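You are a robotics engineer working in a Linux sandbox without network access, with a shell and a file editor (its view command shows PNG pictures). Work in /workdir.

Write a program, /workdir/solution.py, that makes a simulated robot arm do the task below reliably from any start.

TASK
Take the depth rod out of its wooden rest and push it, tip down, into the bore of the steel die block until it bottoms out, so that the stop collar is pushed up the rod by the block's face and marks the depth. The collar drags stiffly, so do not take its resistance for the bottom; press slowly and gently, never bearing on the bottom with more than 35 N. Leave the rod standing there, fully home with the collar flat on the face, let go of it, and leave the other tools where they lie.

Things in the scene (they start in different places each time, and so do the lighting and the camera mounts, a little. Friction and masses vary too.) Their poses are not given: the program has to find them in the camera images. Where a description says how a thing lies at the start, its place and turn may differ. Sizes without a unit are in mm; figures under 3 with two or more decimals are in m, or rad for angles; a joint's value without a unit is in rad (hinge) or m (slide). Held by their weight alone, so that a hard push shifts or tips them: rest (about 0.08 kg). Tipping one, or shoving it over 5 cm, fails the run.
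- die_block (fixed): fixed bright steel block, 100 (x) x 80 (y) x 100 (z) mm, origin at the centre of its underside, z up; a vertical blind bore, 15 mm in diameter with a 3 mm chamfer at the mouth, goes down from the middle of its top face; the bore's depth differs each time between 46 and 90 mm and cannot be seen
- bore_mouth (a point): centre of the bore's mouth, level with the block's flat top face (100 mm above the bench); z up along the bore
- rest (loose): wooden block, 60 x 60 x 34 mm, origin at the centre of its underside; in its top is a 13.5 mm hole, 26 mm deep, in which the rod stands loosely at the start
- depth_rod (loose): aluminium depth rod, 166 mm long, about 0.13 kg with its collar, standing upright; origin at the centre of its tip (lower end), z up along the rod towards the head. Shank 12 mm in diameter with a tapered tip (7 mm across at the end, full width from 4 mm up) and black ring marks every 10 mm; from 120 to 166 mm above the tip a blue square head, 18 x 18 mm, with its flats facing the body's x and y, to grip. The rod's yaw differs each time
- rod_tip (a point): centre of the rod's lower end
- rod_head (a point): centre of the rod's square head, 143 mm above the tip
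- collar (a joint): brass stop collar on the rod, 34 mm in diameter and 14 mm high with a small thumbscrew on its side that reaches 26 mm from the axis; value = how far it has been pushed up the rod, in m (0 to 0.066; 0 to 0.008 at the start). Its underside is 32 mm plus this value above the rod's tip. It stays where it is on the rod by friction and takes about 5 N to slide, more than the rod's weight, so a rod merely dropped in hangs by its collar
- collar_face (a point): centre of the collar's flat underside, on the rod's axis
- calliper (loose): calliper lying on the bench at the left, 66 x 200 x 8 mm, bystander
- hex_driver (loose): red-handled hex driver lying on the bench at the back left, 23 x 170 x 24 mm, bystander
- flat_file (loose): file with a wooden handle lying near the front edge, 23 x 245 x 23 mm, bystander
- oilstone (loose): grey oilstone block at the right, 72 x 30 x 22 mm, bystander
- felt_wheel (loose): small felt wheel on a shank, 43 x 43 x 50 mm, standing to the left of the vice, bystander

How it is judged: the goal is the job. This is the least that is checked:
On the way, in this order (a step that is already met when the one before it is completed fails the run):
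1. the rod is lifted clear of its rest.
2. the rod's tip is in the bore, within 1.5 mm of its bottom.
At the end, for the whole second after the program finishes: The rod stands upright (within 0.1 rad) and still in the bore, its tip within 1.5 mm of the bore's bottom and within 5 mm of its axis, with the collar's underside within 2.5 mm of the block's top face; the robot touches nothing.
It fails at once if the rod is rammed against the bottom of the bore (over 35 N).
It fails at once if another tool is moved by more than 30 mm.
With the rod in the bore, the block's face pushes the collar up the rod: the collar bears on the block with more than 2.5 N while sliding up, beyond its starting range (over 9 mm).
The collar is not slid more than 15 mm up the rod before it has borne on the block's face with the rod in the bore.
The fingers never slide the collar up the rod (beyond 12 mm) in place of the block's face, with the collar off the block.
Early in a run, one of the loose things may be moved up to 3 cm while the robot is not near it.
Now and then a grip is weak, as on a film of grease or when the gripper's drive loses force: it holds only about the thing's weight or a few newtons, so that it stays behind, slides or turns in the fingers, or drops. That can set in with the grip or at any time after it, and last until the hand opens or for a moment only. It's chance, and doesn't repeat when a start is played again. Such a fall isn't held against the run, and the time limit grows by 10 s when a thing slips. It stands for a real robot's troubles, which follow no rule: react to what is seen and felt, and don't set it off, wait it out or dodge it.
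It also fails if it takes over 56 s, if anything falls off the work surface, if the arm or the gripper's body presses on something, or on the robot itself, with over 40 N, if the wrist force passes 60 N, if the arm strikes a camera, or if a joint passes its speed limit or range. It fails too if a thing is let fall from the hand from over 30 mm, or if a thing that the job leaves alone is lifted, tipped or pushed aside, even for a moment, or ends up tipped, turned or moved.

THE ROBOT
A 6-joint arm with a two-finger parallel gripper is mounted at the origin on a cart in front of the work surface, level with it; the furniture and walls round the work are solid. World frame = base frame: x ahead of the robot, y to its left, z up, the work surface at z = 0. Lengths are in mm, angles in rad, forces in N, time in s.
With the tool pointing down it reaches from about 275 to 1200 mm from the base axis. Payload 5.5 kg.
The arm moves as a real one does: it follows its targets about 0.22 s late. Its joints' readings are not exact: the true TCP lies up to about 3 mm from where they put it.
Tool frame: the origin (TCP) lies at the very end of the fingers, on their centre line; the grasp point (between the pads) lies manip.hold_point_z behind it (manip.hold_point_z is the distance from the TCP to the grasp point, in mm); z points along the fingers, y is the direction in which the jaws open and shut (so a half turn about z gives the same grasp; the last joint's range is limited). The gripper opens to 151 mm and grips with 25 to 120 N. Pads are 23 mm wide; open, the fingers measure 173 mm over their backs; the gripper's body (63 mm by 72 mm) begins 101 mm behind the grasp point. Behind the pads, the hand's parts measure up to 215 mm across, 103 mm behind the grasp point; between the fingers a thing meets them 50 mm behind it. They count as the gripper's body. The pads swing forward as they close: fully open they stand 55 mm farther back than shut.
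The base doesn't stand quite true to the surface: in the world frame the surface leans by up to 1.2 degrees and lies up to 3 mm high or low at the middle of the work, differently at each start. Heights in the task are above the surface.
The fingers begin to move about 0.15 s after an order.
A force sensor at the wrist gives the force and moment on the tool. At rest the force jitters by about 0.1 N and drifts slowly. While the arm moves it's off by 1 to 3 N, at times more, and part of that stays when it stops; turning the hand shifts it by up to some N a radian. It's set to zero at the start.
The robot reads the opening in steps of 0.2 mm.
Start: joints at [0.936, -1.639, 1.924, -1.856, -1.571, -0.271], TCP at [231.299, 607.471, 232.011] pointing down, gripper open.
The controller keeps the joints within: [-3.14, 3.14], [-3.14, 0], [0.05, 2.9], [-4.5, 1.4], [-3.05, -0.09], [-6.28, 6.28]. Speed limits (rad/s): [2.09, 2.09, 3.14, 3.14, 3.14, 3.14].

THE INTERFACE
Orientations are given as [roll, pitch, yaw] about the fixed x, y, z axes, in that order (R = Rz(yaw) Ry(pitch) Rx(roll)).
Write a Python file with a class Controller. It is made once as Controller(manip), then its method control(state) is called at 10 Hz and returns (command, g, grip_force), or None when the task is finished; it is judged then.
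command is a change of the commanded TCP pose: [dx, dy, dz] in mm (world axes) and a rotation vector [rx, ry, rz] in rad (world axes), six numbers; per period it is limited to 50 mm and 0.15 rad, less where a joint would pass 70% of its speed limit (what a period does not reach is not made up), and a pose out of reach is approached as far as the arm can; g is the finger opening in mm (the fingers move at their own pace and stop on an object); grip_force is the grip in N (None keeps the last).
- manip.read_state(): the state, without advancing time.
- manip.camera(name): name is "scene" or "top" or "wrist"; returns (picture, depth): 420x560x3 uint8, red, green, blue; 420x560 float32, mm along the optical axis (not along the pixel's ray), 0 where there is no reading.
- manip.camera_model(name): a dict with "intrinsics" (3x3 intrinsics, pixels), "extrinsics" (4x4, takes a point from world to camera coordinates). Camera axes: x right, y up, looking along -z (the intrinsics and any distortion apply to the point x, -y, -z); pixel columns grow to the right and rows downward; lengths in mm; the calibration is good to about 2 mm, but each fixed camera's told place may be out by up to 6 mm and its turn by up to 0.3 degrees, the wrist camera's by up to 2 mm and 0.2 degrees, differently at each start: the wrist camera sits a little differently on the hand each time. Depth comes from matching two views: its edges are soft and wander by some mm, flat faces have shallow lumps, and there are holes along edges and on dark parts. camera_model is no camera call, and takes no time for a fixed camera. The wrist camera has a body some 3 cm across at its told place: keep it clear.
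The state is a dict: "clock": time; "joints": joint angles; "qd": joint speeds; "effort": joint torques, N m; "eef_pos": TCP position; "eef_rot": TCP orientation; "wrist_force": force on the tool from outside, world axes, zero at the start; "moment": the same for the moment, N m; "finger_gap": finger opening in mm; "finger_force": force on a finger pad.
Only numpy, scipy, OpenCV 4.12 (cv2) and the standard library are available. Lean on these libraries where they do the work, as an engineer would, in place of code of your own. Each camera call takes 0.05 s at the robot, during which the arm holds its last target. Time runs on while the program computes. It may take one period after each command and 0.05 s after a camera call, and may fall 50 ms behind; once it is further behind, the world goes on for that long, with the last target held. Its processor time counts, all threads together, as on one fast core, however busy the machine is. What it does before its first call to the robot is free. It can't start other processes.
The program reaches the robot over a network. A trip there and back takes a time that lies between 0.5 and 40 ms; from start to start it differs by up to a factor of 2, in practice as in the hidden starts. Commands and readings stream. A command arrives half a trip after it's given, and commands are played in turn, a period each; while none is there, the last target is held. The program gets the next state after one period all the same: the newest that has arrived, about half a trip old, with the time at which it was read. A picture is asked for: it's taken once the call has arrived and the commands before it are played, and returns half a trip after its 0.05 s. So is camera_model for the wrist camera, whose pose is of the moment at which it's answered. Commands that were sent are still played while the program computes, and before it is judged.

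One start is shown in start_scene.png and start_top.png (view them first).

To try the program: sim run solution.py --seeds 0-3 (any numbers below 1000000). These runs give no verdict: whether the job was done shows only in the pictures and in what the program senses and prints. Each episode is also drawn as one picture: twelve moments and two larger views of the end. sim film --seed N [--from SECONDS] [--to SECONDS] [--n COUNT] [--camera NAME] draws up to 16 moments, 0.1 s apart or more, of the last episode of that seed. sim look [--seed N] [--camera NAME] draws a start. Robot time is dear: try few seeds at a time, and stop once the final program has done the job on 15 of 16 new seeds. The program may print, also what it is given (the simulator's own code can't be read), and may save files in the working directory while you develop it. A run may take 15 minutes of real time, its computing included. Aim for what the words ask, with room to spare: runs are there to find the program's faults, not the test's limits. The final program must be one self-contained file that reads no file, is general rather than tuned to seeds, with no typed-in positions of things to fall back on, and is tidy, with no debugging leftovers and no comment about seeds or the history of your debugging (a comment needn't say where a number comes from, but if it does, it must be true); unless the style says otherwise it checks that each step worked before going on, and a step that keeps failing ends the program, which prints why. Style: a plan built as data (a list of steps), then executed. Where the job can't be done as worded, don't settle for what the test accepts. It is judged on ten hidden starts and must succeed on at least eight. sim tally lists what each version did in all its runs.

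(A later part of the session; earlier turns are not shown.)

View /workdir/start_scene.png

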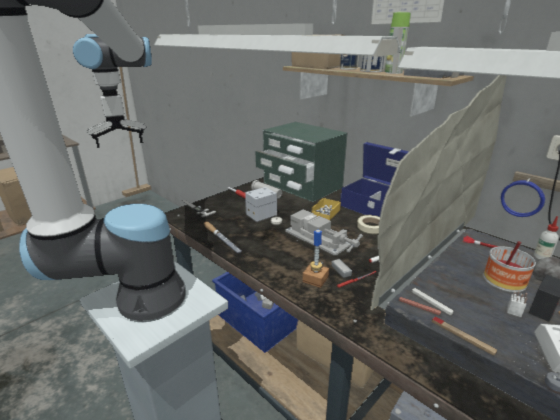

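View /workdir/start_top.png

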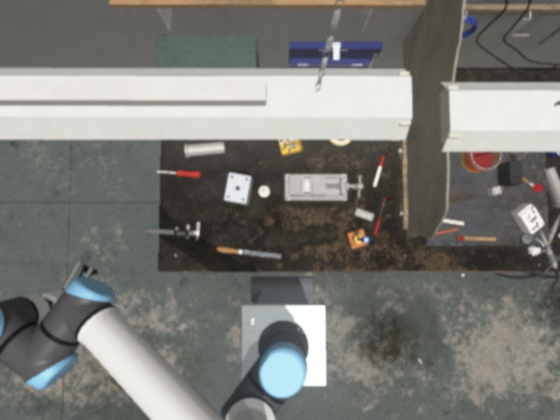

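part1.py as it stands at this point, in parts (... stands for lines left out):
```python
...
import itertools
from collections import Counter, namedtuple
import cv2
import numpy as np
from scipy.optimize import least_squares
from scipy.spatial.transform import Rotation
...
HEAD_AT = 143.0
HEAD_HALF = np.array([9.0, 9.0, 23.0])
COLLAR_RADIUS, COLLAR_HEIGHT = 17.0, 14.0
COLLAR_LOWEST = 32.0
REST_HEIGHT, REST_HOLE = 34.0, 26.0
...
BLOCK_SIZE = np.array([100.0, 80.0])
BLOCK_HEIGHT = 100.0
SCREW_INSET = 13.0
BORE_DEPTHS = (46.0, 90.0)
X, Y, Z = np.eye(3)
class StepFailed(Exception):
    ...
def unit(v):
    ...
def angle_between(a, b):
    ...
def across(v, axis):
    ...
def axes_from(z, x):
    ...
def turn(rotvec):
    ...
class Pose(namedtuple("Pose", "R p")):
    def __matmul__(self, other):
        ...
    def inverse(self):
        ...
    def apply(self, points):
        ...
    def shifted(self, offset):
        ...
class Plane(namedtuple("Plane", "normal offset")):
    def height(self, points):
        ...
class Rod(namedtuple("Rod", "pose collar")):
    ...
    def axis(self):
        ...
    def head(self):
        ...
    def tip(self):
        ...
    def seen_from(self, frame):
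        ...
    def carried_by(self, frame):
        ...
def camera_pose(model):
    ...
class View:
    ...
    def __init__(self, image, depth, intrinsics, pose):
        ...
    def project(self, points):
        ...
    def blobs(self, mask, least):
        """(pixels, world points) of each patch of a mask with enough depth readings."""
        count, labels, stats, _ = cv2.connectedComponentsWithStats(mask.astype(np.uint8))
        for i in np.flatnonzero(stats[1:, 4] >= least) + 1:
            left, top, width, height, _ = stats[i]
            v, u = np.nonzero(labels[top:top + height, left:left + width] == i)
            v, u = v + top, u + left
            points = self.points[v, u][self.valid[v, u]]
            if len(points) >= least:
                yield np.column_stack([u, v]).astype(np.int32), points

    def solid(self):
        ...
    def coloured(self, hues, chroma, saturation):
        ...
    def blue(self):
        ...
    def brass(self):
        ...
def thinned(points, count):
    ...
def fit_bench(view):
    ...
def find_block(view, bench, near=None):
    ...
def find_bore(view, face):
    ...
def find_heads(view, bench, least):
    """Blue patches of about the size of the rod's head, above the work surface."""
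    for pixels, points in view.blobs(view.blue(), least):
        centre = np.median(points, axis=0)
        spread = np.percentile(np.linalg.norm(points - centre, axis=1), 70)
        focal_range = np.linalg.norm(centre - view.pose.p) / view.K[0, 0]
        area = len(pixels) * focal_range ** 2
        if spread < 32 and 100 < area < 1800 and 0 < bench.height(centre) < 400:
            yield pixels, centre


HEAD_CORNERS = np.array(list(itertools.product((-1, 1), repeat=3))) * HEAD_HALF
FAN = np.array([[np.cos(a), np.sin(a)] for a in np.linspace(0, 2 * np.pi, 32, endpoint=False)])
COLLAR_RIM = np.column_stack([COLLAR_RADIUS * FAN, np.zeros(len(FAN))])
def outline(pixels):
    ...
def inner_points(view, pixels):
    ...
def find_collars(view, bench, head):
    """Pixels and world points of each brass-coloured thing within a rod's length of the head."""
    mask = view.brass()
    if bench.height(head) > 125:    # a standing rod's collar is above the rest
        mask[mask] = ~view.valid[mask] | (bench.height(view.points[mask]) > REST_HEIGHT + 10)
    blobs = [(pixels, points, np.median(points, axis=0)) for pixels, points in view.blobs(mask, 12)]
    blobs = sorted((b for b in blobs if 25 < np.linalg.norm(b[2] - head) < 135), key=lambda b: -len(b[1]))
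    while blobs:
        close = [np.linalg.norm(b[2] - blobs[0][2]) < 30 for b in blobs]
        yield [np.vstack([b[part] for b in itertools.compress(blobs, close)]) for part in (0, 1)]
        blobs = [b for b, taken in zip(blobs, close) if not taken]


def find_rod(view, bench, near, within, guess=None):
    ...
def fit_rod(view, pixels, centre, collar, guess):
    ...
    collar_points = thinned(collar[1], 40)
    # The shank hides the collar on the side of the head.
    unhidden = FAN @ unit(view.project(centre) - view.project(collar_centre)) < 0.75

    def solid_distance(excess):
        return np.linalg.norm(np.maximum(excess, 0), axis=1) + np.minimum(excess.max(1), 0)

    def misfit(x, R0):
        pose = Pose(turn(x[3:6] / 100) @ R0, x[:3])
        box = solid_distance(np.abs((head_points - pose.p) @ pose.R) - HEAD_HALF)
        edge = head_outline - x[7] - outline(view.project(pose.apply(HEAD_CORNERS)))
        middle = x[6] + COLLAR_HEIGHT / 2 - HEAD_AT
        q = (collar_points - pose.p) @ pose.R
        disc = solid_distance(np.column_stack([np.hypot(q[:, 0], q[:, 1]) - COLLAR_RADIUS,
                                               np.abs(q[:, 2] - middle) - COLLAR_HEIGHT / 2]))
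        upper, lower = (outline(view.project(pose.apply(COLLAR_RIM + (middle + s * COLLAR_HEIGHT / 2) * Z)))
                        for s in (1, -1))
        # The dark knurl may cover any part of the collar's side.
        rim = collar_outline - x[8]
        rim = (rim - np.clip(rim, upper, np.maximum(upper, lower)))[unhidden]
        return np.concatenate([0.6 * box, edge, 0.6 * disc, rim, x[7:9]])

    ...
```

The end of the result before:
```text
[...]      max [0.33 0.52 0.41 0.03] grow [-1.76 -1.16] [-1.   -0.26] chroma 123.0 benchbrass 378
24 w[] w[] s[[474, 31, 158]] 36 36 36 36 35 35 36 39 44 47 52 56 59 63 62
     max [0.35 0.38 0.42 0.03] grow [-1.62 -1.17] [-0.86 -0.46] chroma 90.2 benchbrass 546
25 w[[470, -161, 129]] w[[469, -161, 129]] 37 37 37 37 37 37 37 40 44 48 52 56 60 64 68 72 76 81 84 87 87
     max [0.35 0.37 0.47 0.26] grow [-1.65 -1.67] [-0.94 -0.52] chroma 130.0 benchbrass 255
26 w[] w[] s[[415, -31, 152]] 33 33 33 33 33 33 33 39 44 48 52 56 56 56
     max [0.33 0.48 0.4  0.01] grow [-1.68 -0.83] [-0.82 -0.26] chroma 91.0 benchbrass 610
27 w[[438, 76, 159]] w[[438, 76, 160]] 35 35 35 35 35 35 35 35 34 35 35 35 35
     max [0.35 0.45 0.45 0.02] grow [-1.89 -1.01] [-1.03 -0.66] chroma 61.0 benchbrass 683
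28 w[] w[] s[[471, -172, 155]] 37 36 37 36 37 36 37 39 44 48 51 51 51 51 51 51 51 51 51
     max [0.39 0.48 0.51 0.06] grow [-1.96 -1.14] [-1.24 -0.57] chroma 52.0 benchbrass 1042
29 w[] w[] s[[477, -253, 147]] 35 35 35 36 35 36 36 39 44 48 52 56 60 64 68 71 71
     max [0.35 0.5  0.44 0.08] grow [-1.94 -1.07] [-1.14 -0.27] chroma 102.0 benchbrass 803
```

```bash
cd /workdir; python3 - <<'E'
s=open('part1.py').read()
s=s.replace('''    if bench.height(head) > 125:    # a standing rod's collar is above the rest
        mask[mask] = ~view.valid[mask] | (bench.height(view.points[mask]) > REST_HEIGHT + 10)
''','''    floor = REST_HEIGHT + 10 if bench.height(head) > 125 else 3     # a standing rod's collar is above the rest
    mask[mask] = ~view.valid[mask] | (bench.height(view.points[mask]) > floor)
''')
s=s.replace("        count, labels, stats, _ =","        _, labels, stats, _ =")
s=s.replace("focal_range","pixel_size")
s=s.replace('''    def misfit(x, R0):
''','''    def misfit(x, R0):
        """x: the head's centre, a turn in 0.01 rad, the collar's height, and each outline's blur."""
''')
open('part1.py','w').write(s)
E
cat part1.py part2.py part3.py > solution.py; cat solution.py dbg.py drop.py > dev2.py; sim run dev2.py --seeds 7,8; sed -n '/^# -* robot/,$p' solution.py
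```

```text
seed 7: ran (58.59 s)
  peaks (forces smoothed over 0.04 s; joint_speed as a share of its limit): {'wrist_N': 21.43, 'joint_speed': 0.55}
  printed:
      [2.8 locate the bore] F[-0.42  0.27  0.05] ff0 mouth [586.61 181.5  103.93]
      [5.0 locate the rod] F[-0.31  0.04  0.14] ff0 rod [ 406.85 -149.54  149.78] [-0.02 -0.02  1.  ] c39.4 d89.0
      [8.4 grip the head] F[-0.61  0.35  4.09] ff60 held [  0.01  -0.71 -20.13] [ 14.57  -0.18 122.12] c39.8
      [10.8 lift the rod] F[-0.25  0.15 -1.21] ff60 held [  0.07  -0.68 -20.27] [ 14.12  -0.49 122.04] c39.4
    17.2 s, carry it to the bore: the rod slipped out of the fingers
      [21.0 locate the rod] F[-0.51  0.06  0.22] ff0 rod [401.52 157.26  15.79] [-0.09  1.   -0.01] c38.9 d81.5
      [27.9 grip the head] F[-0.08 -0.8   6.12] ff61 held [-1.42 -0.75 -3.78] [122.65  -0.62  67.3 ] c39.5
      [30.2 lift the rod] F[-0.47  0.11 -1.22] ff61 held [-1.44 -0.69 -3.62] [121.34  -0.86  69.69] c39.9
      [34.6 stand it up] F[ 0.02  0.16 -1.58] ff63 held [ 0.56  0.21 -1.32] [123.63   0.46  71.5 ] c39.7
      [36.3 carry it to the bore] F[-0.09  0.08 -1.43] ff63 held [ 0.54  0.07 -1.15] [123.57   0.35  71.74] c39.9
      [40.0 enter the bore] F[-0.61 -0.28 -1.09] ff63 held [ 0.48  0.1  -1.11] [123.57  -0.15  71.68] c39.8
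      [55.6 press it home] F[-6.79 -0.55 18.57] ff65 held [ 0.4  -0.18 -1.18] [122.66  -0.85  72.98] c90.1
    The rod is home; the collar marks 90 mm.
      [57.2 inspect] F[-0.09 -0.08 -0.21] ff0 rod [584.33 180.48 156.27] [-0.01 -0.01  1.  ] c89.8 d90.6
    saved d/r_31.pkl
seed 8: ran (51.1 s)
  peaks (forces smoothed over 0.04 s; joint_speed as a share of its limit): {'wrist_N': 22.01, 'joint_speed': 0.69}
  printed:
      [2.8 locate the bore] F[0.79 0.2  0.16] ff0 mouth [599.49 188.53  97.65]
      [4.8 locate the rod] F[ 0.91  0.64 -0.1 ] ff0 rod [430.75 -60.67 152.11] [ 0.01 -0.01  1.  ] c33.2 d89.1
      [7.6 grip the head] F[0.35 0.8  4.15] ff60 held [  0.34  -0.56 -20.35] [ 17.62  -0.63 121.61] c33.9
      [10.1 lift the rod] F[ 0.73  0.47 -1.34] ff60 held [  0.1   -0.67 -19.95] [ 16.54  -0.57 122.11] c33.5
    16.2 s, carry it to the bore: the rod slipped out of the fingers
      [19.8 locate the rod] F[0.74 0.55 0.07] ff0 rod [315.21 -60.16  11.76] [-0.62 -0.78 -0.07] c33.2 d77.7
      [25.1 grip the head] F[-0.71  0.91 11.09] ff60 held [-1.51 -1.18 -5.08] [121.84   0.48  67.24] c33.7
      [27.4 lift the rod] F[-0.14  0.32 -1.82] ff61 held [-1.58 -1.28 -4.86] [121.42   0.56  68.07] c33.7
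      [31.9 stand it up] F[ 0.24  0.25 -0.94] ff61 held [-1.64  1.72 -5.48] [121.11  -0.15  67.84] c33.4
      [34.2 carry it to the bore] F[ 0.11  0.27 -0.98] ff61 held [-1.78 -1.25 -5.11] [121.41   0.68  67.48] c33.6
      [37.9 enter the bore] F[-0.58 -0.96 -0.58] ff61 held [-1.78 -1.21 -5.04] [121.     0.39  68.26] c33.6
      [48.2 press it home] F[-5.09 -1.1  20.37] ff62 held [-1.89 -1.39 -5.07] [120.79   0.31  68.4 ] c70.6
    The rod is home; the collar marks 71 mm.
      [49.7 inspect] F[0.44 0.49 0.37] ff0 rod [599.15 188.38 169.24] [ 0.01 -0.    1.  ] c70.9 d71.4
    saved d/r_30.pkl
seed 7 drawn, picture: /workdir/pics/film_34_7.png
seed 8 drawn, picture: /workdir/pics/film_34_8.png
2 run
# ------------------------------------------------------------------- robot

PERIOD = 0.1
OPEN_GAP, NARROW_GAP = 60.0, 36.0
GRIP_FORCE, TIGHT_GRIP_FORCE = 60.0, 110.0
BUMP_FORCE = 20.0
TURN_SPEED = 1.35        # rad/s
LAST_JOINT_ROOM = 4.8    # rad either way; leaves some of the range for the base's turning


class Robot:
    """Motions are generators that yield one command per control period."""

    def __init__(self, manip):
        self.manip = manip
        self.update(manip.read_state())
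        self.target = self.hand
        self.gap, self.grip_force = OPEN_GAP, GRIP_FORCE
        model = manip.camera_model("wrist")
        self.wrist_intrinsics = model["intrinsics"]
        self.wrist_mount = self.hand.inverse() @ camera_pose(model)

    def update(self, state):
        self.state = state
        self.hand = Pose(Rotation.from_euler("xyz", state["eef_rot"]).as_matrix(), np.array(state["eef_pos"]))
        self.force = np.array(state["wrist_force"])

    def look(self, name="wrist"):
        image, depth = self.manip.camera(name)
        if name == "wrist":
            return View(image, depth, self.wrist_intrinsics, self.hand @ self.wrist_mount)
        model = self.manip.camera_model(name)
        return View(image, depth, model["intrinsics"], camera_pose(model))

    def nudge(self, shift=np.zeros(3), rotvec=np.zeros(3)):
        self.target = Pose(turn(rotvec) @ self.target.R, self.target.p + shift)
        yield np.r_[shift, rotvec]

    def wait(self, periods):
        for _ in range(periods):
            yield from self.nudge()

    def halt(self):
        """Take back the part of the way that the arm has not yet gone."""
        yield from self.nudge(np.clip(self.hand.p - self.target.p, -28, 28))
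        yield from self.wait(3)

    def move(self, goal, speed=350.0, settle=True, watch=None):
        """Go to a pose, given up at a bump or when `watch` raises."""
        for _ in range(3):
            yield from self.glide(goal, speed, watch)
            if not settle:
                return
            for period in range(12):
                yield from self.nudge()
                if period >= 2 and np.abs(self.state["qd"]).max() < 0.006:
                    break
            if np.linalg.norm(self.hand.p - goal.p) < 3 and np.abs(self.hand.R - goal.R).max() < 0.02:
                return
            self.target, speed = self.hand, speed / 2
        raise StepFailed("the arm does not reach its goal")

    def glide(self, goal, speed, watch):
        """A straight line; the fingers swing the short way while the hand twists about them."""
        start = self.target
        shift = goal.p - start.p
        swing = Rotation.align_vectors(goal.R[:, 2], start.R[:, 2])[0].as_rotvec()
        rest = (turn(swing) @ start.R).T @ goal.R
        twist = np.arctan2(rest[1, 0], rest[0, 0])
        if abs(twist) > 1 and abs(self.state["joints"][5] + twist) > LAST_JOINT_ROOM:
            twist -= 2 * np.pi * np.sign(twist)
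        seconds = max(np.linalg.norm(shift) / speed, np.hypot(twist, 2 * np.linalg.norm(swing)) / TURN_SPEED)
        rates = np.convolve(np.ones(int(seconds / PERIOD) + 1), np.ones(4 if seconds > 0.5 else 2))
        before = np.linalg.norm(self.force)
        for share in np.cumsum(rates) / rates.sum():
            R = turn(share * swing) @ start.R @ turn(share * twist * Z)
            yield from self.nudge(start.p + share * shift - self.target.p,
                                  Rotation.from_matrix(R @ self.target.R.T).as_rotvec())
            if np.linalg.norm(self.force) > max(BUMP_FORCE, before + 5):
                yield from self.halt()
                raise StepFailed("the hand bumped into something")
            if watch:
                watch()

    def set_gap(self, gap):
        """Work the fingers and wait until they stand still."""
        self.gap = gap
        yield from self.wait(3)
        for _ in range(15):
            before = self.state["finger_gap"]
            yield from self.nudge()
            if abs(self.state["finger_gap"] - before) < 0.3:
                break


# --------------------------------------------------------------------- job

GRIP_DEPTH = 21.0       # how far the fingers' ends reach past the middle of an upright head
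SLIP_LIMIT = 3.0        # movement of the head in the fingers that counts as a slip
CARRY_HEIGHT = 140.0    # of the tip above the work surface
MOUTH_SPEED, FREE_SPEED, COLLAR_SPEED, PRESS_SPEED = 8.0, 20.0, 10.0, 4.0    # mm/s
TOUCH_FORCE = 3.0
BLOCKED_FORCE = 9.0     # on the way in, before the collar can touch
BOTTOM_FORCE = 13.0     # well above the collar's drag, well below the 35 N allowed
WRIST_BACK = 400.0      # from the fingers' ends to the middle of the wrist
WRIST_ROOM = 85.0       # kept between the middle of the wrist and anything overhead
# Boxes (low corner, high corner) round one half of the hand at NARROW_GAP, in the tool frame.
HAND_BOXES = np.array([[[-14, 8, -48], [14, 29, 0]],           # pad
                       [[-24, 0, -120], [24, 52, -48]],        # links
                       [[-45, 0, -300], [45, 50, -120]],       # body
                       [[50, 0, -245], [115, 40, -200]],       # camera
                       [[-120, 0, -520], [120, 120, -300]]])   # wrist


def within_reach(p):
    return p[0] > 250 and 275 < np.hypot(p[0], p[1]) < 850


class Job:
    """The steps of the plan and what they have learnt so far."""

    def __init__(self, robot):
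        self.robot = robot
        self.bench = None
        self.furniture = None    # points of the tall things round the rod
        self.wrist_limit = None  # how far ahead the wrist may go at the lamp's height
        self.surroundings = None  # the wrist camera's view of the rod before the grip
        self.opening = OPEN_GAP
        self.aloft = False       # nothing but the fingers carries the rod
        self.block = None        # the top face, roughly
        self.mouth = None        # the bore's mouth, z up the bore
        self.rod_near = None     # the head, roughly
        self.rod = None          # the rod in the world, as last seen
        self.held = None         # the rod in the tool frame
        self.no_load = None      # the wrist force without contact

    # ---- what is known

    @property
    def up(self):
        return self.mouth.R[:, 2]

    def depth_of(self, rod):
        return (self.mouth.p - rod.tip) @ self.up

    def rod_in_bore(self):
        off_axis = np.linalg.norm(across(self.rod.tip - self.mouth.p, self.up))
        return self.depth_of(self.rod) > 15 and off_axis < 8 and angle_between(self.rod.axis, self.up) < 0.25

    def rod_spotted(self):
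        return self.rod_near is not None

    def rod_upright(self):
        return angle_between(self.rod.axis, self.up) < 0.4

    def holds_rod_aloft(self):
        return self.aloft and self.robot.state["finger_gap"] > 8 and not self.rod_in_bore()

    def lean_for(self, x, length):
        """The lean towards the base that keeps the wrist, `length` above x, off the lamp."""
        return np.arcsin(np.clip((x - self.wrist_limit) / length, 0, 0.4))

    def facing(self, point, ahead, distance):
        """The hand looking down on a point, with the camera on the side of the base."""
        lean = self.lean_for(point[0] + ahead, WRIST_BACK + distance)
        R = axes_from(np.sin(lean) * X - np.cos(lean) * Z, -X)
        return Pose(R, point - R @ [ahead, 0, distance])

    def short_of_lamp(self, pose):
        wrist = pose.p - WRIST_BACK * pose.R[:, 2]
        return pose.shifted(-max(wrist[0] - self.wrist_limit, 0) * X)

    def see_rod(self, near, within, guess=None):
        view = self.robot.look()
        rod = find_rod(view, self.bench, near, within, guess) if guess else None
        rod = rod or find_rod(view, self.bench, near, within)
        if rod is None:
            raise StepFailed("the rod is not where it was expected")
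        self.rod, self.rod_near = rod, rod.head
        return view

    def see_held(self):
        """Measure the rod in the hand; returns how far its head or tip has moved there."""
        self.feel_held()
        before = self.held.carried_by(self.robot.hand)
        self.see_rod(before.head, 70, before)
        self.held = self.rod.seen_from(self.robot.hand)
        return max(np.linalg.norm(self.rod.head - before.head), np.linalg.norm(self.rod.tip - before.tip) / 2)

    def feel_held(self):
        if self.robot.state["finger_gap"] < 8:
            self.rod_near, self.aloft = None, False
            raise StepFailed("the rod slipped out of the fingers")

    # ---- finding things

    def survey(self):
        view = self.robot.look("top")
        self.bench = fit_bench(view)
        self.block = find_block(view, self.bench)
        points = view.points[view.solid()]
        # The arm itself starts out short of x = 400.
        self.furniture = points[(self.bench.height(points) > 55) & (points[:, 0] > 400)]
        overhead = self.furniture[(self.furniture[:, 2] > 500) & (np.abs(self.furniture[:, 1] - self.block.p[1]) < 150)]
        self.wrist_limit = np.percentile(overhead[:, 0], 1) - WRIST_ROOM if len(overhead) > 100 else np.inf
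        yield from ()

    def locate_bore(self):
        yield from self.robot.move(self.facing(self.block.p, 30, 125))
        view = self.robot.look()
        self.bench = fit_bench(view)
        face = find_block(view, self.bench, self.block.p)
        self.mouth = Pose(face.R, find_bore(view, face))

    def spot_rod(self):
        """Find the head roughly in any camera, moving the arm out of the way if need be."""
        for stand in (None, self.mouth.p - 60 * X, self.mouth.p + 200 * Y):
            if stand is not None:
                yield from self.travel(self.facing(stand, 0, 170))
            for camera, least in (("wrist", 60), ("scene", 8), ("top", 5)):
                heads = [(len(pixels), centre) for pixels, centre in
                         find_heads(self.robot.look(camera), self.bench, least)
                         if within_reach(centre) and self.bench.height(centre) < 260]
                if heads:
                    self.rod_near = max(heads, key=lambda head: head[0])[1].astype(float)
                    return
        raise StepFailed("no camera shows the rod")

    def locate_rod(self):
        distance = max(65, self.mouth.p[2] + 40 - self.rod_near[2])
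        yield from self.travel(self.facing(self.rod_near, 10, distance))
        near, self.rod_near = self.rod_near, None
        self.surroundings = self.see_rod(near, 90)
        self.furniture = self.furniture[np.linalg.norm((self.furniture - self.rod.head)[:, :2], axis=1) > 50]

    def travel(self, goal):
        """Take the empty hand somewhere, rising first if it is low."""
        robot = self.robot
        rise = goal.p[2] - robot.target.p[2]
        if rise > 25:
            yield from robot.move(robot.target.shifted(rise * Z), settle=False)
        yield from robot.move(goal)

    # ---- taking the rod

    def upright_grip(self):
        """From above, on the flats that need the least turn, leaning as the lamp demands."""
        rod = self.rod
        x = max((s * rod.pose.R[:, i] for i in (0, 1) for s in (1, -1)), key=self.robot.target.R[:, 0].dot)
        lean = max(self.lean_for(self.mouth.p[0] + 540 * self.up[0], WRIST_BACK),
                   self.lean_for(rod.head[0] + WRIST_BACK * rod.axis[0], WRIST_BACK * abs(x[0])))
        z = -(np.cos(lean) * rod.axis + np.sin(lean) * x)
        return Pose(axes_from(z, x), rod.head + GRIP_DEPTH * z)

    def slanted_grip(self):
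        """For a fallen rod: the hand leans over the head, so that it can stand the rod up."""
        rod, view = self.rod, self.surroundings
        own_hand = cv2.dilate((view.valid & (view.depth < 240)).astype(np.uint8), np.ones((15, 15), np.uint8))
        points = view.points[::2, ::2][(view.valid & (own_hand == 0))[::2, ::2]]
        points = np.vstack([points[self.bench.height(points) > 6], self.furniture])
        local = rod.pose.inverse().apply(points)
        points = points[(np.hypot(local[:, 0], local[:, 1]) > 19) | (np.abs(local[:, 2] + 60) > 90)]
        above = unit(across(self.up, rod.axis))
        for lean, along in itertools.product(np.radians([30, 20, 10, 0]), (0, 12)):
            z = -(np.cos(lean) * above + np.sin(lean) * rod.axis)
            pose = Pose(axes_from(z, -rod.axis), rod.head - along * rod.axis + 8 * z)
            lowest = self.bench.height(pose.p) - 11.5 * abs(pose.R[:, 0] @ self.up)
            pose = pose.shifted(max(0, 3.5 - lowest) * self.up)
            q = pose.inverse().apply(points)
            q[:, 1] = np.abs(q[:, 1])
            hits = sum(np.all((q > low) & (q < high), axis=1).sum() for low, high in HAND_BOXES)
            if hits < 6 and np.hypot(*(pose.p - WRIST_BACK * z)[:2]) > 280:
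                return pose
        raise StepFailed("there is no room for the hand where the rod lies")

    def grip(self):
        robot = self.robot
        upright, first = self.rod_upright(), self.rod
        pose = self.upright_grip() if upright else self.slanted_grip()
        robot.gap = self.opening = OPEN_GAP if upright else NARROW_GAP
        yield from robot.move(pose.shifted(-(55 if upright else 80) * pose.R[:, 2]))
        self.see_rod(first.head, 60, first)
        if np.linalg.norm(self.rod.head - first.head) > 8 or angle_between(self.rod.axis, first.axis) > 0.15:
            raise StepFailed("the rod has moved")
        if upright:
            yield from robot.move(self.upright_grip(), 150)
        else:
            yield from robot.move(pose.shifted(across(self.rod.head - first.head, self.up)), 80)
        self.no_load, self.held = robot.force, self.rod.seen_from(robot.hand)
        robot.grip_force = GRIP_FORCE
        yield from robot.set_gap(0)
        if not 13 < robot.state["finger_gap"] < 21:
            raise StepFailed("the fingers did not close on the head's flats")
        if robot.state["finger_force"] < GRIP_FORCE / 2:
            raise StepFailed("the grip is weak")
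        self.see_held()

    def lift(self):
        """Raise the rod a little, see that it follows, then lift it clear."""
        robot = self.robot
        start = robot.target
        way = self.rod.axis if self.rod_upright() else self.up
        yield from robot.move(start.shifted(0.6 * REST_HOLE * way), 100)
        before = self.held
        if self.see_held() > SLIP_LIMIT:
            sunk = (before.head - self.held.head) @ (robot.hand.R.T @ way)
            yield from robot.move(start.shifted(max(sunk, 0) * way), 100)
            raise StepFailed("the rod slips in the fingers")
        self.aloft = True
        rise = CARRY_HEIGHT - self.bench.height(self.rod.tip)
        yield from robot.move(robot.target.shifted(rise * way), 220, watch=self.feel_held)
        if self.see_held() > SLIP_LIMIT:
            robot.grip_force = TIGHT_GRIP_FORCE

    def stand_up(self):
        """Swing a rod that was picked up lying until it hangs tip down."""
        robot = self.robot
        place = robot.target.p + (CARRY_HEIGHT + HEAD_AT - self.bench.height(robot.target.p)) * Z
        for R in (robot.target.R, self.over_bore(0).R):
            yield from robot.move(self.short_of_lamp(Pose(R, place)), 250, R is not robot.target.R, self.feel_held)
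        self.see_held()

    # ---- putting it in

    def over_bore(self, height):
        """The hand's pose that puts the rod on the bore's axis, its tip at this height."""
        # A slight lean goes towards the base, away from the lamp; a strong one to the open left side.
        heading = -X if angle_between(-self.held.axis, Z) < 0.45 else -np.sign(self.held.axis[0]) * Y
        R = axes_from(-self.up, heading) @ axes_from(-self.held.axis, np.cross(Y, -self.held.axis)).T
        return Pose(R, self.mouth.p + height * self.up - R @ self.held.tip)

    def carry(self):
        """Bring the tip above the mouth, measuring the rod until it stays put in the hand."""
        robot = self.robot
        sag = CARRY_HEIGHT - self.bench.height(self.held.carried_by(robot.target).tip)
        if sag > 10 and np.linalg.norm(across(robot.target.p - self.mouth.p, self.up)) > 30:
            yield from robot.move(robot.target.shifted(sag * self.up), 150, watch=self.feel_held)
        for height in (CARRY_HEIGHT - BLOCK_HEIGHT, 15, 10, 10):
            yield from robot.move(self.over_bore(height), 300, watch=self.feel_held)
            if self.see_held() < SLIP_LIMIT or self.rod_in_bore():
                return
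            robot.grip_force = TIGHT_GRIP_FORCE

    def advance(self, speed):
        """One period down the bore, giving way to sideways force."""
        side = across(self.robot.force - self.no_load, self.up)
        size = np.linalg.norm(side)
        give = side / size * min(0.04 * (size - 2), 0.3) if size > 2 else 0
        yield from self.robot.nudge(give - speed * PERIOD * self.up)
        self.feel_held()

    def thrust(self):
        return (self.robot.force - self.no_load) @ self.up

    def depth_ordered(self):
        return self.depth_of(self.held.carried_by(self.robot.target))

    def enter(self):
        """Feed the tip in until the collar is about to meet the face."""
        robot = self.robot
        yield from robot.move(self.over_bore(3), 150, watch=self.feel_held)
        self.no_load = robot.force
        while self.depth_ordered() < 9:
            yield from self.advance(MOUTH_SPEED)
            if self.thrust() > BLOCKED_FORCE:
                yield from robot.halt()
                yield from robot.move(robot.target.shifted(25 * self.up), 100)
                raise StepFailed("the tip does not go into the bore")
        while self.depth_ordered() < COLLAR_LOWEST - 2:
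            yield from self.advance(FREE_SPEED)
            if self.thrust() > TOUCH_FORCE:     # early: the rod may have slid down in the fingers
                yield from robot.halt()
                break
        self.see_held()
        if np.linalg.norm(across(self.rod.tip - self.mouth.p, self.up)) > 8 or self.depth_of(self.rod) < 2:
            raise StepFailed("the tip is not in the bore")

    def press(self):
        """Push through the collar's drag until the force climbs and stays."""
        robot = self.robot
        gripped_at = self.held.head
        for period in itertools.count(1):
            depth = self.depth_ordered()
            if depth > BORE_DEPTHS[1] + 8:
                raise StepFailed("no bottom was felt")
            yield from self.advance(COLLAR_SPEED if depth < BORE_DEPTHS[0] - 6 else PRESS_SPEED)
            if self.thrust() > BOTTOM_FORCE:
                yield from robot.nudge(PRESS_SPEED * PERIOD * self.up)
                yield from robot.wait(5)
                if self.thrust() > 0.8 * BOTTOM_FORCE:
                    break
            elif period % 10 == 0:
                self.see_held()
                if self.held.head[2] < gripped_at[2] - SLIP_LIMIT or \
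                        np.linalg.norm(self.held.head - gripped_at) > 3 * SLIP_LIMIT:
                    raise StepFailed("the rod slips in the fingers")
        side = np.linalg.norm(across(robot.force - self.no_load, self.up))
        yield from robot.nudge(0.8 * self.up)
        self.see_held()
        if self.depth_of(self.rod) < BORE_DEPTHS[0] - 4 or side > 0.7 * BOTTOM_FORCE:
            raise StepFailed("the rod is jammed short of the bottom")

    def let_go(self):
        """Open the hand, if it is shut, and draw it back along the fingers."""
        robot = self.robot
        if robot.gap == 0:
            yield from robot.set_gap(self.opening)
            if robot.state["finger_gap"] < self.opening - 5:
                robot.gap = 0
                raise StepFailed("the fingers do not open")
        if self.held is not None:
            self.held, self.aloft = None, False
            yield from robot.move(robot.target.shifted(-60 * robot.target.R[:, 2]), 200)

    def inspect(self):
        """The collar was pushed up at the bottom, so the rod is home if it still lies on the face."""
        view = self.see_rod(self.rod.head, 30, self.rod)
        if not self.rod_in_bore() or angle_between(self.rod.axis, self.up) > 0.1:
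            raise StepFailed("the rod does not stand in the bore")
        q = self.mouth.inverse().apply(view.points[view.solid()])
        face = q[(np.abs(np.hypot(q[:, 0], q[:, 1]) - 31) < 6) & (np.abs(q[:, 2]) < 8), 2]
        if len(face) < 30 or abs(self.rod.collar - self.depth_of(self.rod) - np.median(face)) > 2:
            raise StepFailed("the collar does not lie on the face")
        print(f"The rod is home; the collar marks {self.rod.collar:.0f} mm.")
        yield from ()


Step = namedtuple("Step", "name action retry_from skip_if", defaults=[()])

PLAN = [
    Step("survey the bench", Job.survey, "survey the bench"),
    Step("locate the bore", Job.locate_bore, "locate the bore"),
    Step("free the hand", Job.let_go, "free the hand", [Job.holds_rod_aloft]),
    Step("spot the rod", Job.spot_rod, "spot the rod", [Job.holds_rod_aloft, Job.rod_spotted]),
    Step("locate the rod", Job.locate_rod, "spot the rod", [Job.holds_rod_aloft]),
    Step("grip the head", Job.grip, "free the hand", [Job.holds_rod_aloft]),
    Step("lift the rod", Job.lift, "free the hand", [Job.holds_rod_aloft, Job.rod_in_bore]),
    Step("stand it up", Job.stand_up, "free the hand", [Job.rod_upright]),
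    Step("carry it to the bore", Job.carry, "free the hand", [Job.rod_in_bore]),
    Step("enter the bore", Job.enter, "free the hand", [Job.rod_in_bore]),
    Step("press it home", Job.press, "free the hand"),
    Step("let go", Job.let_go, "let go"),
    Step("inspect", Job.inspect, "free the hand"),
]
TRIES = 4


def execute(plan, job):
    names = [step.name for step in plan]
    failures = Counter()
    index = 0
    while index < len(plan):
        step = plan[index]
        index += 1
        if any(condition(job) for condition in step.skip_if):
            continue
        try:
            yield from step.action(job)
        except StepFailed as why:
            failures[step.name] += 1
            print(f"{job.robot.state['clock']:.1f} s, {step.name}: {why}")
            if failures[step.name] == TRIES:
                print(f"Giving up: '{step.name}' failed {TRIES} times.")
                return
            index = names.index(step.retry_from)
            yield from job.robot.wait(1)


class Controller:
    def __init__(self, manip):
        self.robot = Robot(manip)
        self.commands = execute(PLAN, Job(self.robot))

    def control(self, state):
        self.robot.update(state)
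        command = next(self.commands, None)
        return None if command is None else (command, self.robot.gap, self.robot.grip_force)
```

```bash
cd /workdir; python3 - <<'E'
s=open('solution.py').read()
def rep(a,b):
    global s
    assert s.count(a)==1,a
    s=s.replace(a,b)
rep('''        lean = max(self.lean_for(self.mouth.p[0] + 540 * self.up[0], WRIST_BACK),
''','''        wrist_over_bore = self.mouth.p + (HEAD_AT + WRIST_BACK) * self.up
        lean = max(self.lean_for(wrist_over_bore[0], WRIST_BACK),
''')
rep('''        for R in (robot.target.R, self.over_bore(0).R):
            yield from robot.move(self.short_of_lamp(Pose(R, place)), 250, R is not robot.target.R, self.feel_held)
''','''        raised, swung = (self.short_of_lamp(Pose(R, place)) for R in (robot.target.R, self.over_bore(0).R))
        yield from robot.move(raised, 250, settle=False, watch=self.feel_held)
        yield from robot.move(swung, 250, watch=self.feel_held)
''')
rep('''        side = np.linalg.norm(across(robot.force - self.no_load, self.up))
        yield from robot.nudge(0.8 * self.up)
''','''        wedged = np.linalg.norm(across(robot.force - self.no_load, self.up)) > 0.7 * self.thrust()
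        yield from robot.nudge(0.8 * self.up)
''')
rep("if self.depth_of(self.rod) < BORE_DEPTHS[0] - 4 or side > 0.7 * BOTTOM_FORCE:","if wedged or self.depth_of(self.rod) < BORE_DEPTHS[0] - 4:")
rep('''        self.furniture = points[(self.bench.height(points) > 55) & (points[:, 0] > 400)]
        overhead = self.furniture[(self.furniture[:, 2] > 500) & (np.abs(self.furniture[:, 1] - self.block.p[1]) < 150)]
''','''        self.furniture = tall = points[(self.bench.height(points) > 55) & (points[:, 0] > 400)]
        overhead = tall[(tall[:, 2] > 500) & (np.abs(tall[:, 1] - self.block.p[1]) < 150)]
''')
rep("TOUCH_FORCE = 3.0\n","TOUCH_FORCE = 3.0       # ends the quick part of the way in\n")
rep("        self.opening = OPEN_GAP\n","        self.opening = OPEN_GAP  # the jaws' gap before and after the present grip\n")
rep("PAD" if False else "lowest = self.bench.height(pose.p) - 11.5 *","lowest = self.bench.height(pose.p) - PAD_WIDTH / 2 *")
rep("SLIP_LIMIT = 3.0 ","PAD_WIDTH = 23.0\nSLIP_LIMIT = 3.0 ")
rep('''    def grip(self):
''','''    def grip(self):
        """Line up, look again from close by, close on the head and measure it in the hand."""
''')
rep("def execute(plan, job):\n",'def execute(plan, job):\n    """Run the steps in order, going back after a failure; yields the commands."""\n')
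open('solution.py','w').write(s)
E
python3 -m pyflakes solution.py 2>/dev/null; sim run solution.py --seeds 100-107
```

```text
seed 100: ran (25.72 s)
  peaks (forces smoothed over 0.04 s; joint_speed as a share of its limit): {'wrist_N': 17.54, 'joint_speed': 0.6}
  printed:
    The rod is home; the collar marks 55 mm.
seed 101: ran (24.9 s)
  peaks (forces smoothed over 0.04 s; joint_speed as a share of its limit): {'wrist_N': 16.47, 'joint_speed': 0.55}
  printed:
    The rod is home; the collar marks 51 mm.
seed 102: ran (24.1 s)
  peaks (forces smoothed over 0.04 s; joint_speed as a share of its limit): {'wrist_N': 17.48, 'joint_speed': 0.65}
  printed:
    The rod is home; the collar marks 50 mm.
seed 103: ran (31.75 s)
  peaks (forces smoothed over 0.04 s; joint_speed as a share of its limit): {'wrist_N': 19.83, 'joint_speed': 0.58}
  printed:
    The rod is home; the collar marks 77 mm.
seed 104: ran (24.76 s)
  peaks (forces smoothed over 0.04 s; joint_speed as a share of its limit): {'wrist_N': 15.91, 'joint_speed': 0.62}
  printed:
    The rod is home; the collar marks 57 mm.
seed 105: ran (25.63 s)
  peaks (forces smoothed over 0.04 s; joint_speed as a share of its limit): {'wrist_N': 16.25, 'joint_speed': 0.54}
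  printed:
    The rod is home; the collar marks 51 mm.
seed 106: ran (31.97 s)
  peaks (forces smoothed over 0.04 s; joint_speed as a share of its limit): {'wrist_N': 15.33, 'joint_speed': 0.55}
  printed:
    The rod is home; the collar marks 76 mm.
seed 107: ran (29.03 s)
  peaks (forces smoothed over 0.04 s; joint_speed as a share of its limit): {'wrist_N': 16.86, 'joint_speed': 0.6}
  printed:
    The rod is home; the collar marks 71 mm.
seed 100 drawn, picture: /workdir/pics/film_42_100.png
seed 101 drawn, picture: /workdir/pics/film_42_101.png
seed 102 drawn, picture: /workdir/pics/film_42_102.png
seed 103 drawn, picture: /workdir/pics/film_42_103.png
seed 104 drawn, picture: /workdir/pics/film_42_104.png
seed 105 drawn, picture: /workdir/pics/film_42_105.png
seed 106 drawn, picture: /workdir/pics/film_42_106.png
seed 107 drawn, picture: /workdir/pics/film_42_107.png
8 run
```

```bash
cd /workdir; sim run solution.py --seeds 108-115; python3 - <<'E'
import cv2,glob,numpy as np
ims=[]
for s in range(100,116):
    f=sorted(glob.glob(f'pics/film_*_{s}.png'))[-1];im=cv2.imread(f)[675:,:600]
    c=im[60:360,120:480].copy();cv2.putText(c,str(s),(5,20),0,.7,(0,255,255),2);ims.append(c)
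cv2.imwrite('a.png',np.vstack([np.hstack(ims[i:i+4]) for i in range(0,16,4)]))
E
```

View /workdir/a.png

```text
seed 108: ran (28.15 s)
  peaks (forces smoothed over 0.04 s; joint_speed as a share of its limit): {'wrist_N': 17.94, 'joint_speed': 0.61}
  printed:
    The rod is home; the collar marks 69 mm.
seed 109: ran (32.48 s)
  peaks (forces smoothed over 0.04 s; joint_speed as a share of its limit): {'wrist_N': 15.48, 'joint_speed': 0.61}
  printed:
    The rod is home; the collar marks 83 mm.
seed 110: ran (33.41 s)
  peaks (forces smoothed over 0.04 s; joint_speed as a share of its limit): {'wrist_N': 19.49, 'joint_speed': 0.6}
  printed:
    The rod is home; the collar marks 87 mm.
seed 111: ran (26.53 s)
  peaks (forces smoothed over 0.04 s; joint_speed as a share of its limit): {'wrist_N': 16.27, 'joint_speed': 0.6}
  printed:
    The rod is home; the collar marks 55 mm.
seed 112: ran (26.29 s)
  peaks (forces smoothed over 0.04 s; joint_speed as a share of its limit): {'wrist_N': 18.54, 'joint_speed': 0.54}
  printed:
    The rod is home; the collar marks 53 mm.
seed 113: ran (27.72 s)
  peaks (forces smoothed over 0.04 s; joint_speed as a share of its limit): {'wrist_N': 16.41, 'joint_speed': 0.58}
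  printed:
    The rod is home; the collar marks 68 mm.
seed 114: ran (30.27 s)
  peaks (forces smoothed over 0.04 s; joint_speed as a share of its limit): {'wrist_N': 19.17, 'joint_speed': 0.63}
  printed:
    The rod is home; the collar marks 71 mm.
seed 115: ran (26.47 s)
  peaks (forces smoothed over 0.04 s; joint_speed as a share of its limit): {'wrist_N': 18.51, 'joint_speed': 0.57}
  printed:
    The rod is home; the collar marks 62 mm.
seed 108 drawn, picture: /workdir/pics/film_50_108.png
seed 109 drawn, picture: /workdir/pics/film_50_109.png
seed 110 drawn, picture: /workdir/pics/film_50_110.png
seed 111 drawn, picture: /workdir/pics/film_50_111.png
seed 112 drawn, picture: /workdir/pics/film_50_112.png
seed 113 drawn, picture: /workdir/pics/film_50_113.png
seed 114 drawn, picture: /workdir/pics/film_50_114.png
seed 115 drawn, picture: /workdir/pics/film_50_115.png
8 run
```

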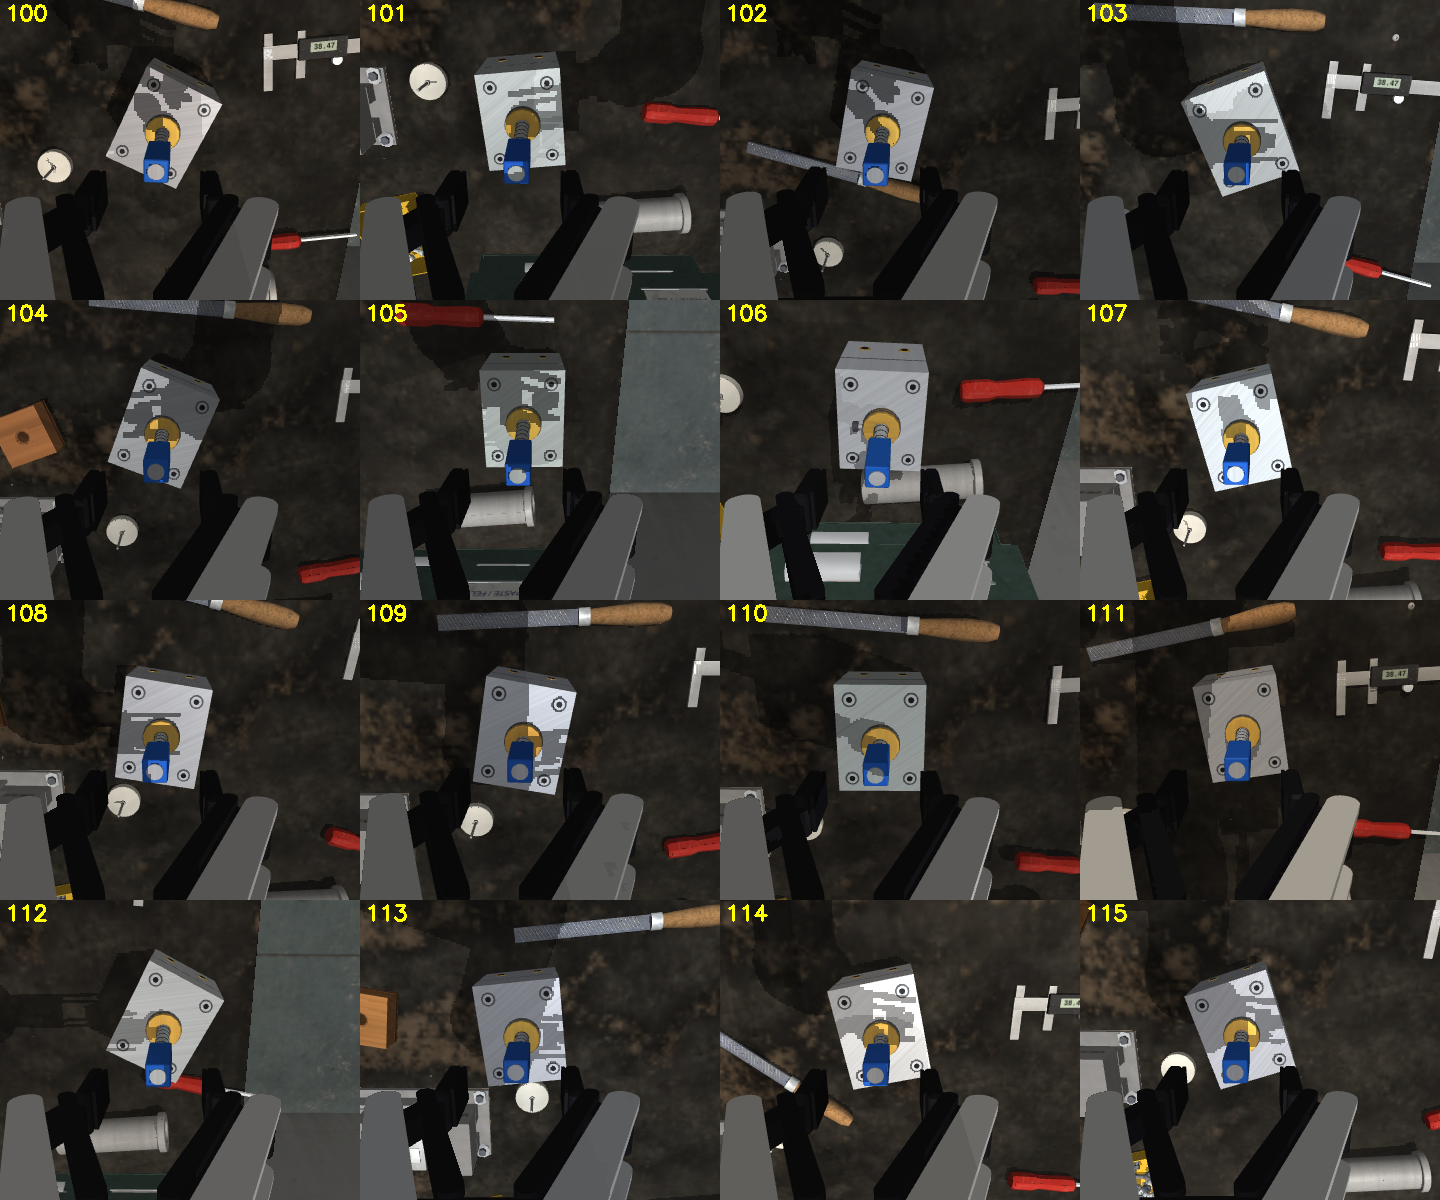

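```bash
cd /workdir; sim tally; grep -n "print\|open(\|pickle\|seed" solution.py; wc -l solution.py; mkdir -p dev && mv part?.py dev.py dev2.py dbg.py drop.py ld.py probe.py t.py v.py util.py a*.png b.png d dev/; ls
```

```text
version 1, probe.py: 4 runs, on seeds 0-3; peak wrist force 0 N, highest fall 0 mm, largest shift of a thing to be left alone 0 mm
version 2, probe.py: 2 runs, on seeds 0-1; peak wrist force 6 N, highest fall 0 mm, largest shift of a thing to be left alone 0 mm
version 3, dev.py: 2 runs, on seeds 2-3; peak wrist force 16 N, highest fall 0 mm, largest shift of a thing to be left alone 0 mm
version 4, dev.py: 4 runs, on seeds 2,4-6; peak wrist force 16 N, highest fall 0 mm, largest shift of a thing to be left alone 0 mm
version 5, dev.py: 4 runs, on seeds 4,6-8; peak wrist force 17 N, highest fall 0 mm, largest shift of a thing to be left alone 0 mm
version 6, dev2.py: 2 runs, on seeds 3,6; peak wrist force 5 N, highest fall 3 mm, largest shift of a thing to be left alone 0 mm
version 7, dev2.py: 2 runs, on seeds 3,6; peak wrist force 5 N, highest fall 5 mm, largest shift of a thing to be left alone 5 mm
version 8, dev2.py: 2 runs, on seeds 3,6; peak wrist force 5 N, highest fall 2 mm, largest shift of a thing to be left alone 0 mm
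version 9, dev2.py: 2 runs, on seeds 3,6; peak wrist force 18 N, highest fall 3 mm, largest shift of a thing to be left alone 1 mm
version 10, dev.py: 8 runs, on seeds 10-17; peak wrist force 19 N, highest fall 0 mm, largest shift of a thing to be left alone 1 mm
version 11, dev2.py: 2 runs, on seeds 7-8; peak wrist force 22 N, highest fall 3 mm, largest shift of a thing to be left alone 14 mm
version 12, solution.py as it stands: 16 runs, on seeds 100-115; peak wrist force 20 N, highest fall 0 mm, largest shift of a thing to be left alone 0 mm
737:        print(f"The rod is home; the collar marks {self.rod.collar:.0f} mm.")
775:            print(f"{job.robot.state['clock']:.1f} s, {step.name}: {why}")
777:                print(f"Giving up: '{step.name}' failed {TRIES} times.")
791 solution.py
dev
pics
solution.py
start_scene.png
start_top.png
```

```bash
cd /workdir; sim film --seed 7 --from 12 --to 32 --n 16 --camera top; sim film --seed 8 --from 12 --to 30 --n 16 --camera top; cat > dev/w.py <<'E'
import pickle,numpy as np,cv2
rows=[]
for f in (30,31):
    log,pics=pickle.load(open(f'dev/d/r_{f}.pkl','rb'));r=[]
    W=[p for p in pics if p[0]=='wrist']
    for t in (10,20.5,24.5,26.5,29.5) if f==30 else (10,21.2,26,28,30.2):
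        n,im,dp,K,(R,p),st=min(W,key=lambda w:abs(w[5]['clock']-t))
        X,Y=np.meshgrid(np.arange(550,250,-1.),np.arange(320,-150,-1.),indexing='ij')
        z=5 if f==31 else 3
        q=(np.dstack([X,Y,X*0+z+5])-p)@R
        uv=(q[...,:2]/q[...,2:]*[-K[0,0],K[1,1]]+K[:2,2]).astype(np.float32)
        o=cv2.remap(im[...,::-1],uv,None,1);o[::50]=(0,160,0);o[:,::50]=(0,160,0)
        cv2.putText(o,'%.1f'%st['clock'],(5,20),0,.7,(0,255,255),2);r.append(o)
    rows.append(np.vstack(r))
cv2.imwrite('dev/a.png',np.hstack(rows))
E
python3 dev/w.py
```

View /workdir/dev/a.png

```text
picture: /workdir/pics/part_0_7.png
picture: /workdir/pics/part_1_8.png
```

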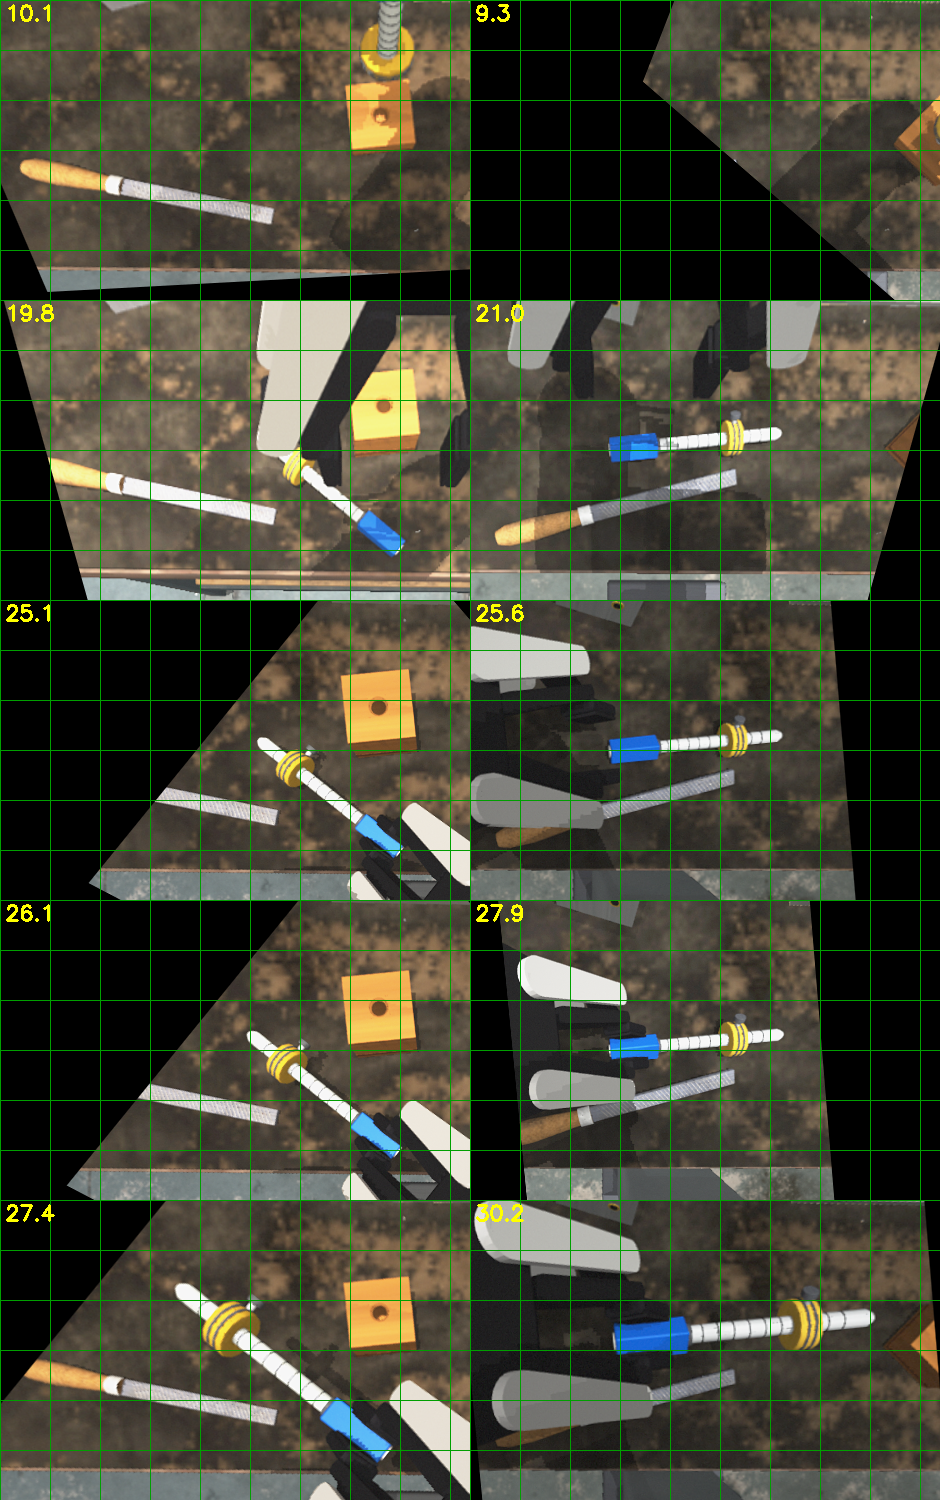

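View /workdir/pics/part_0_7.png

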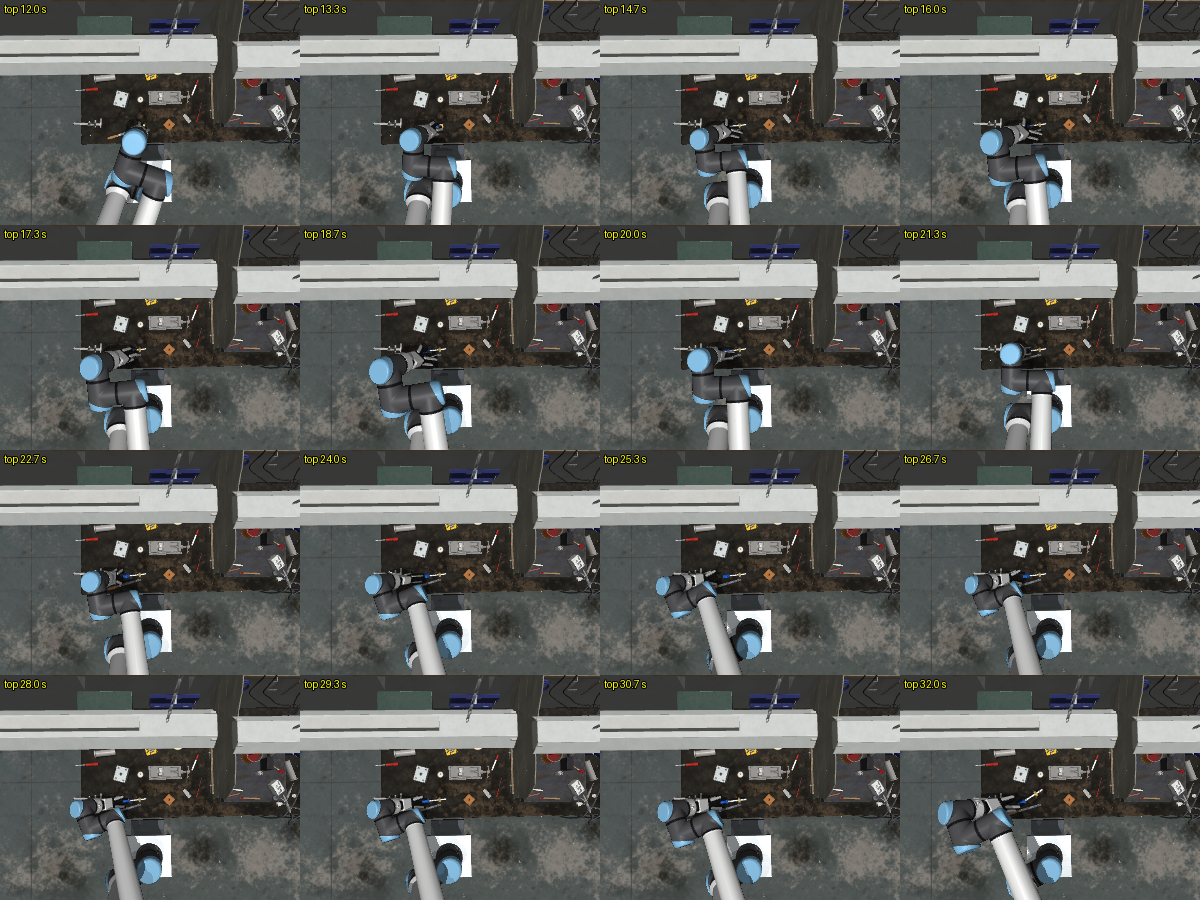

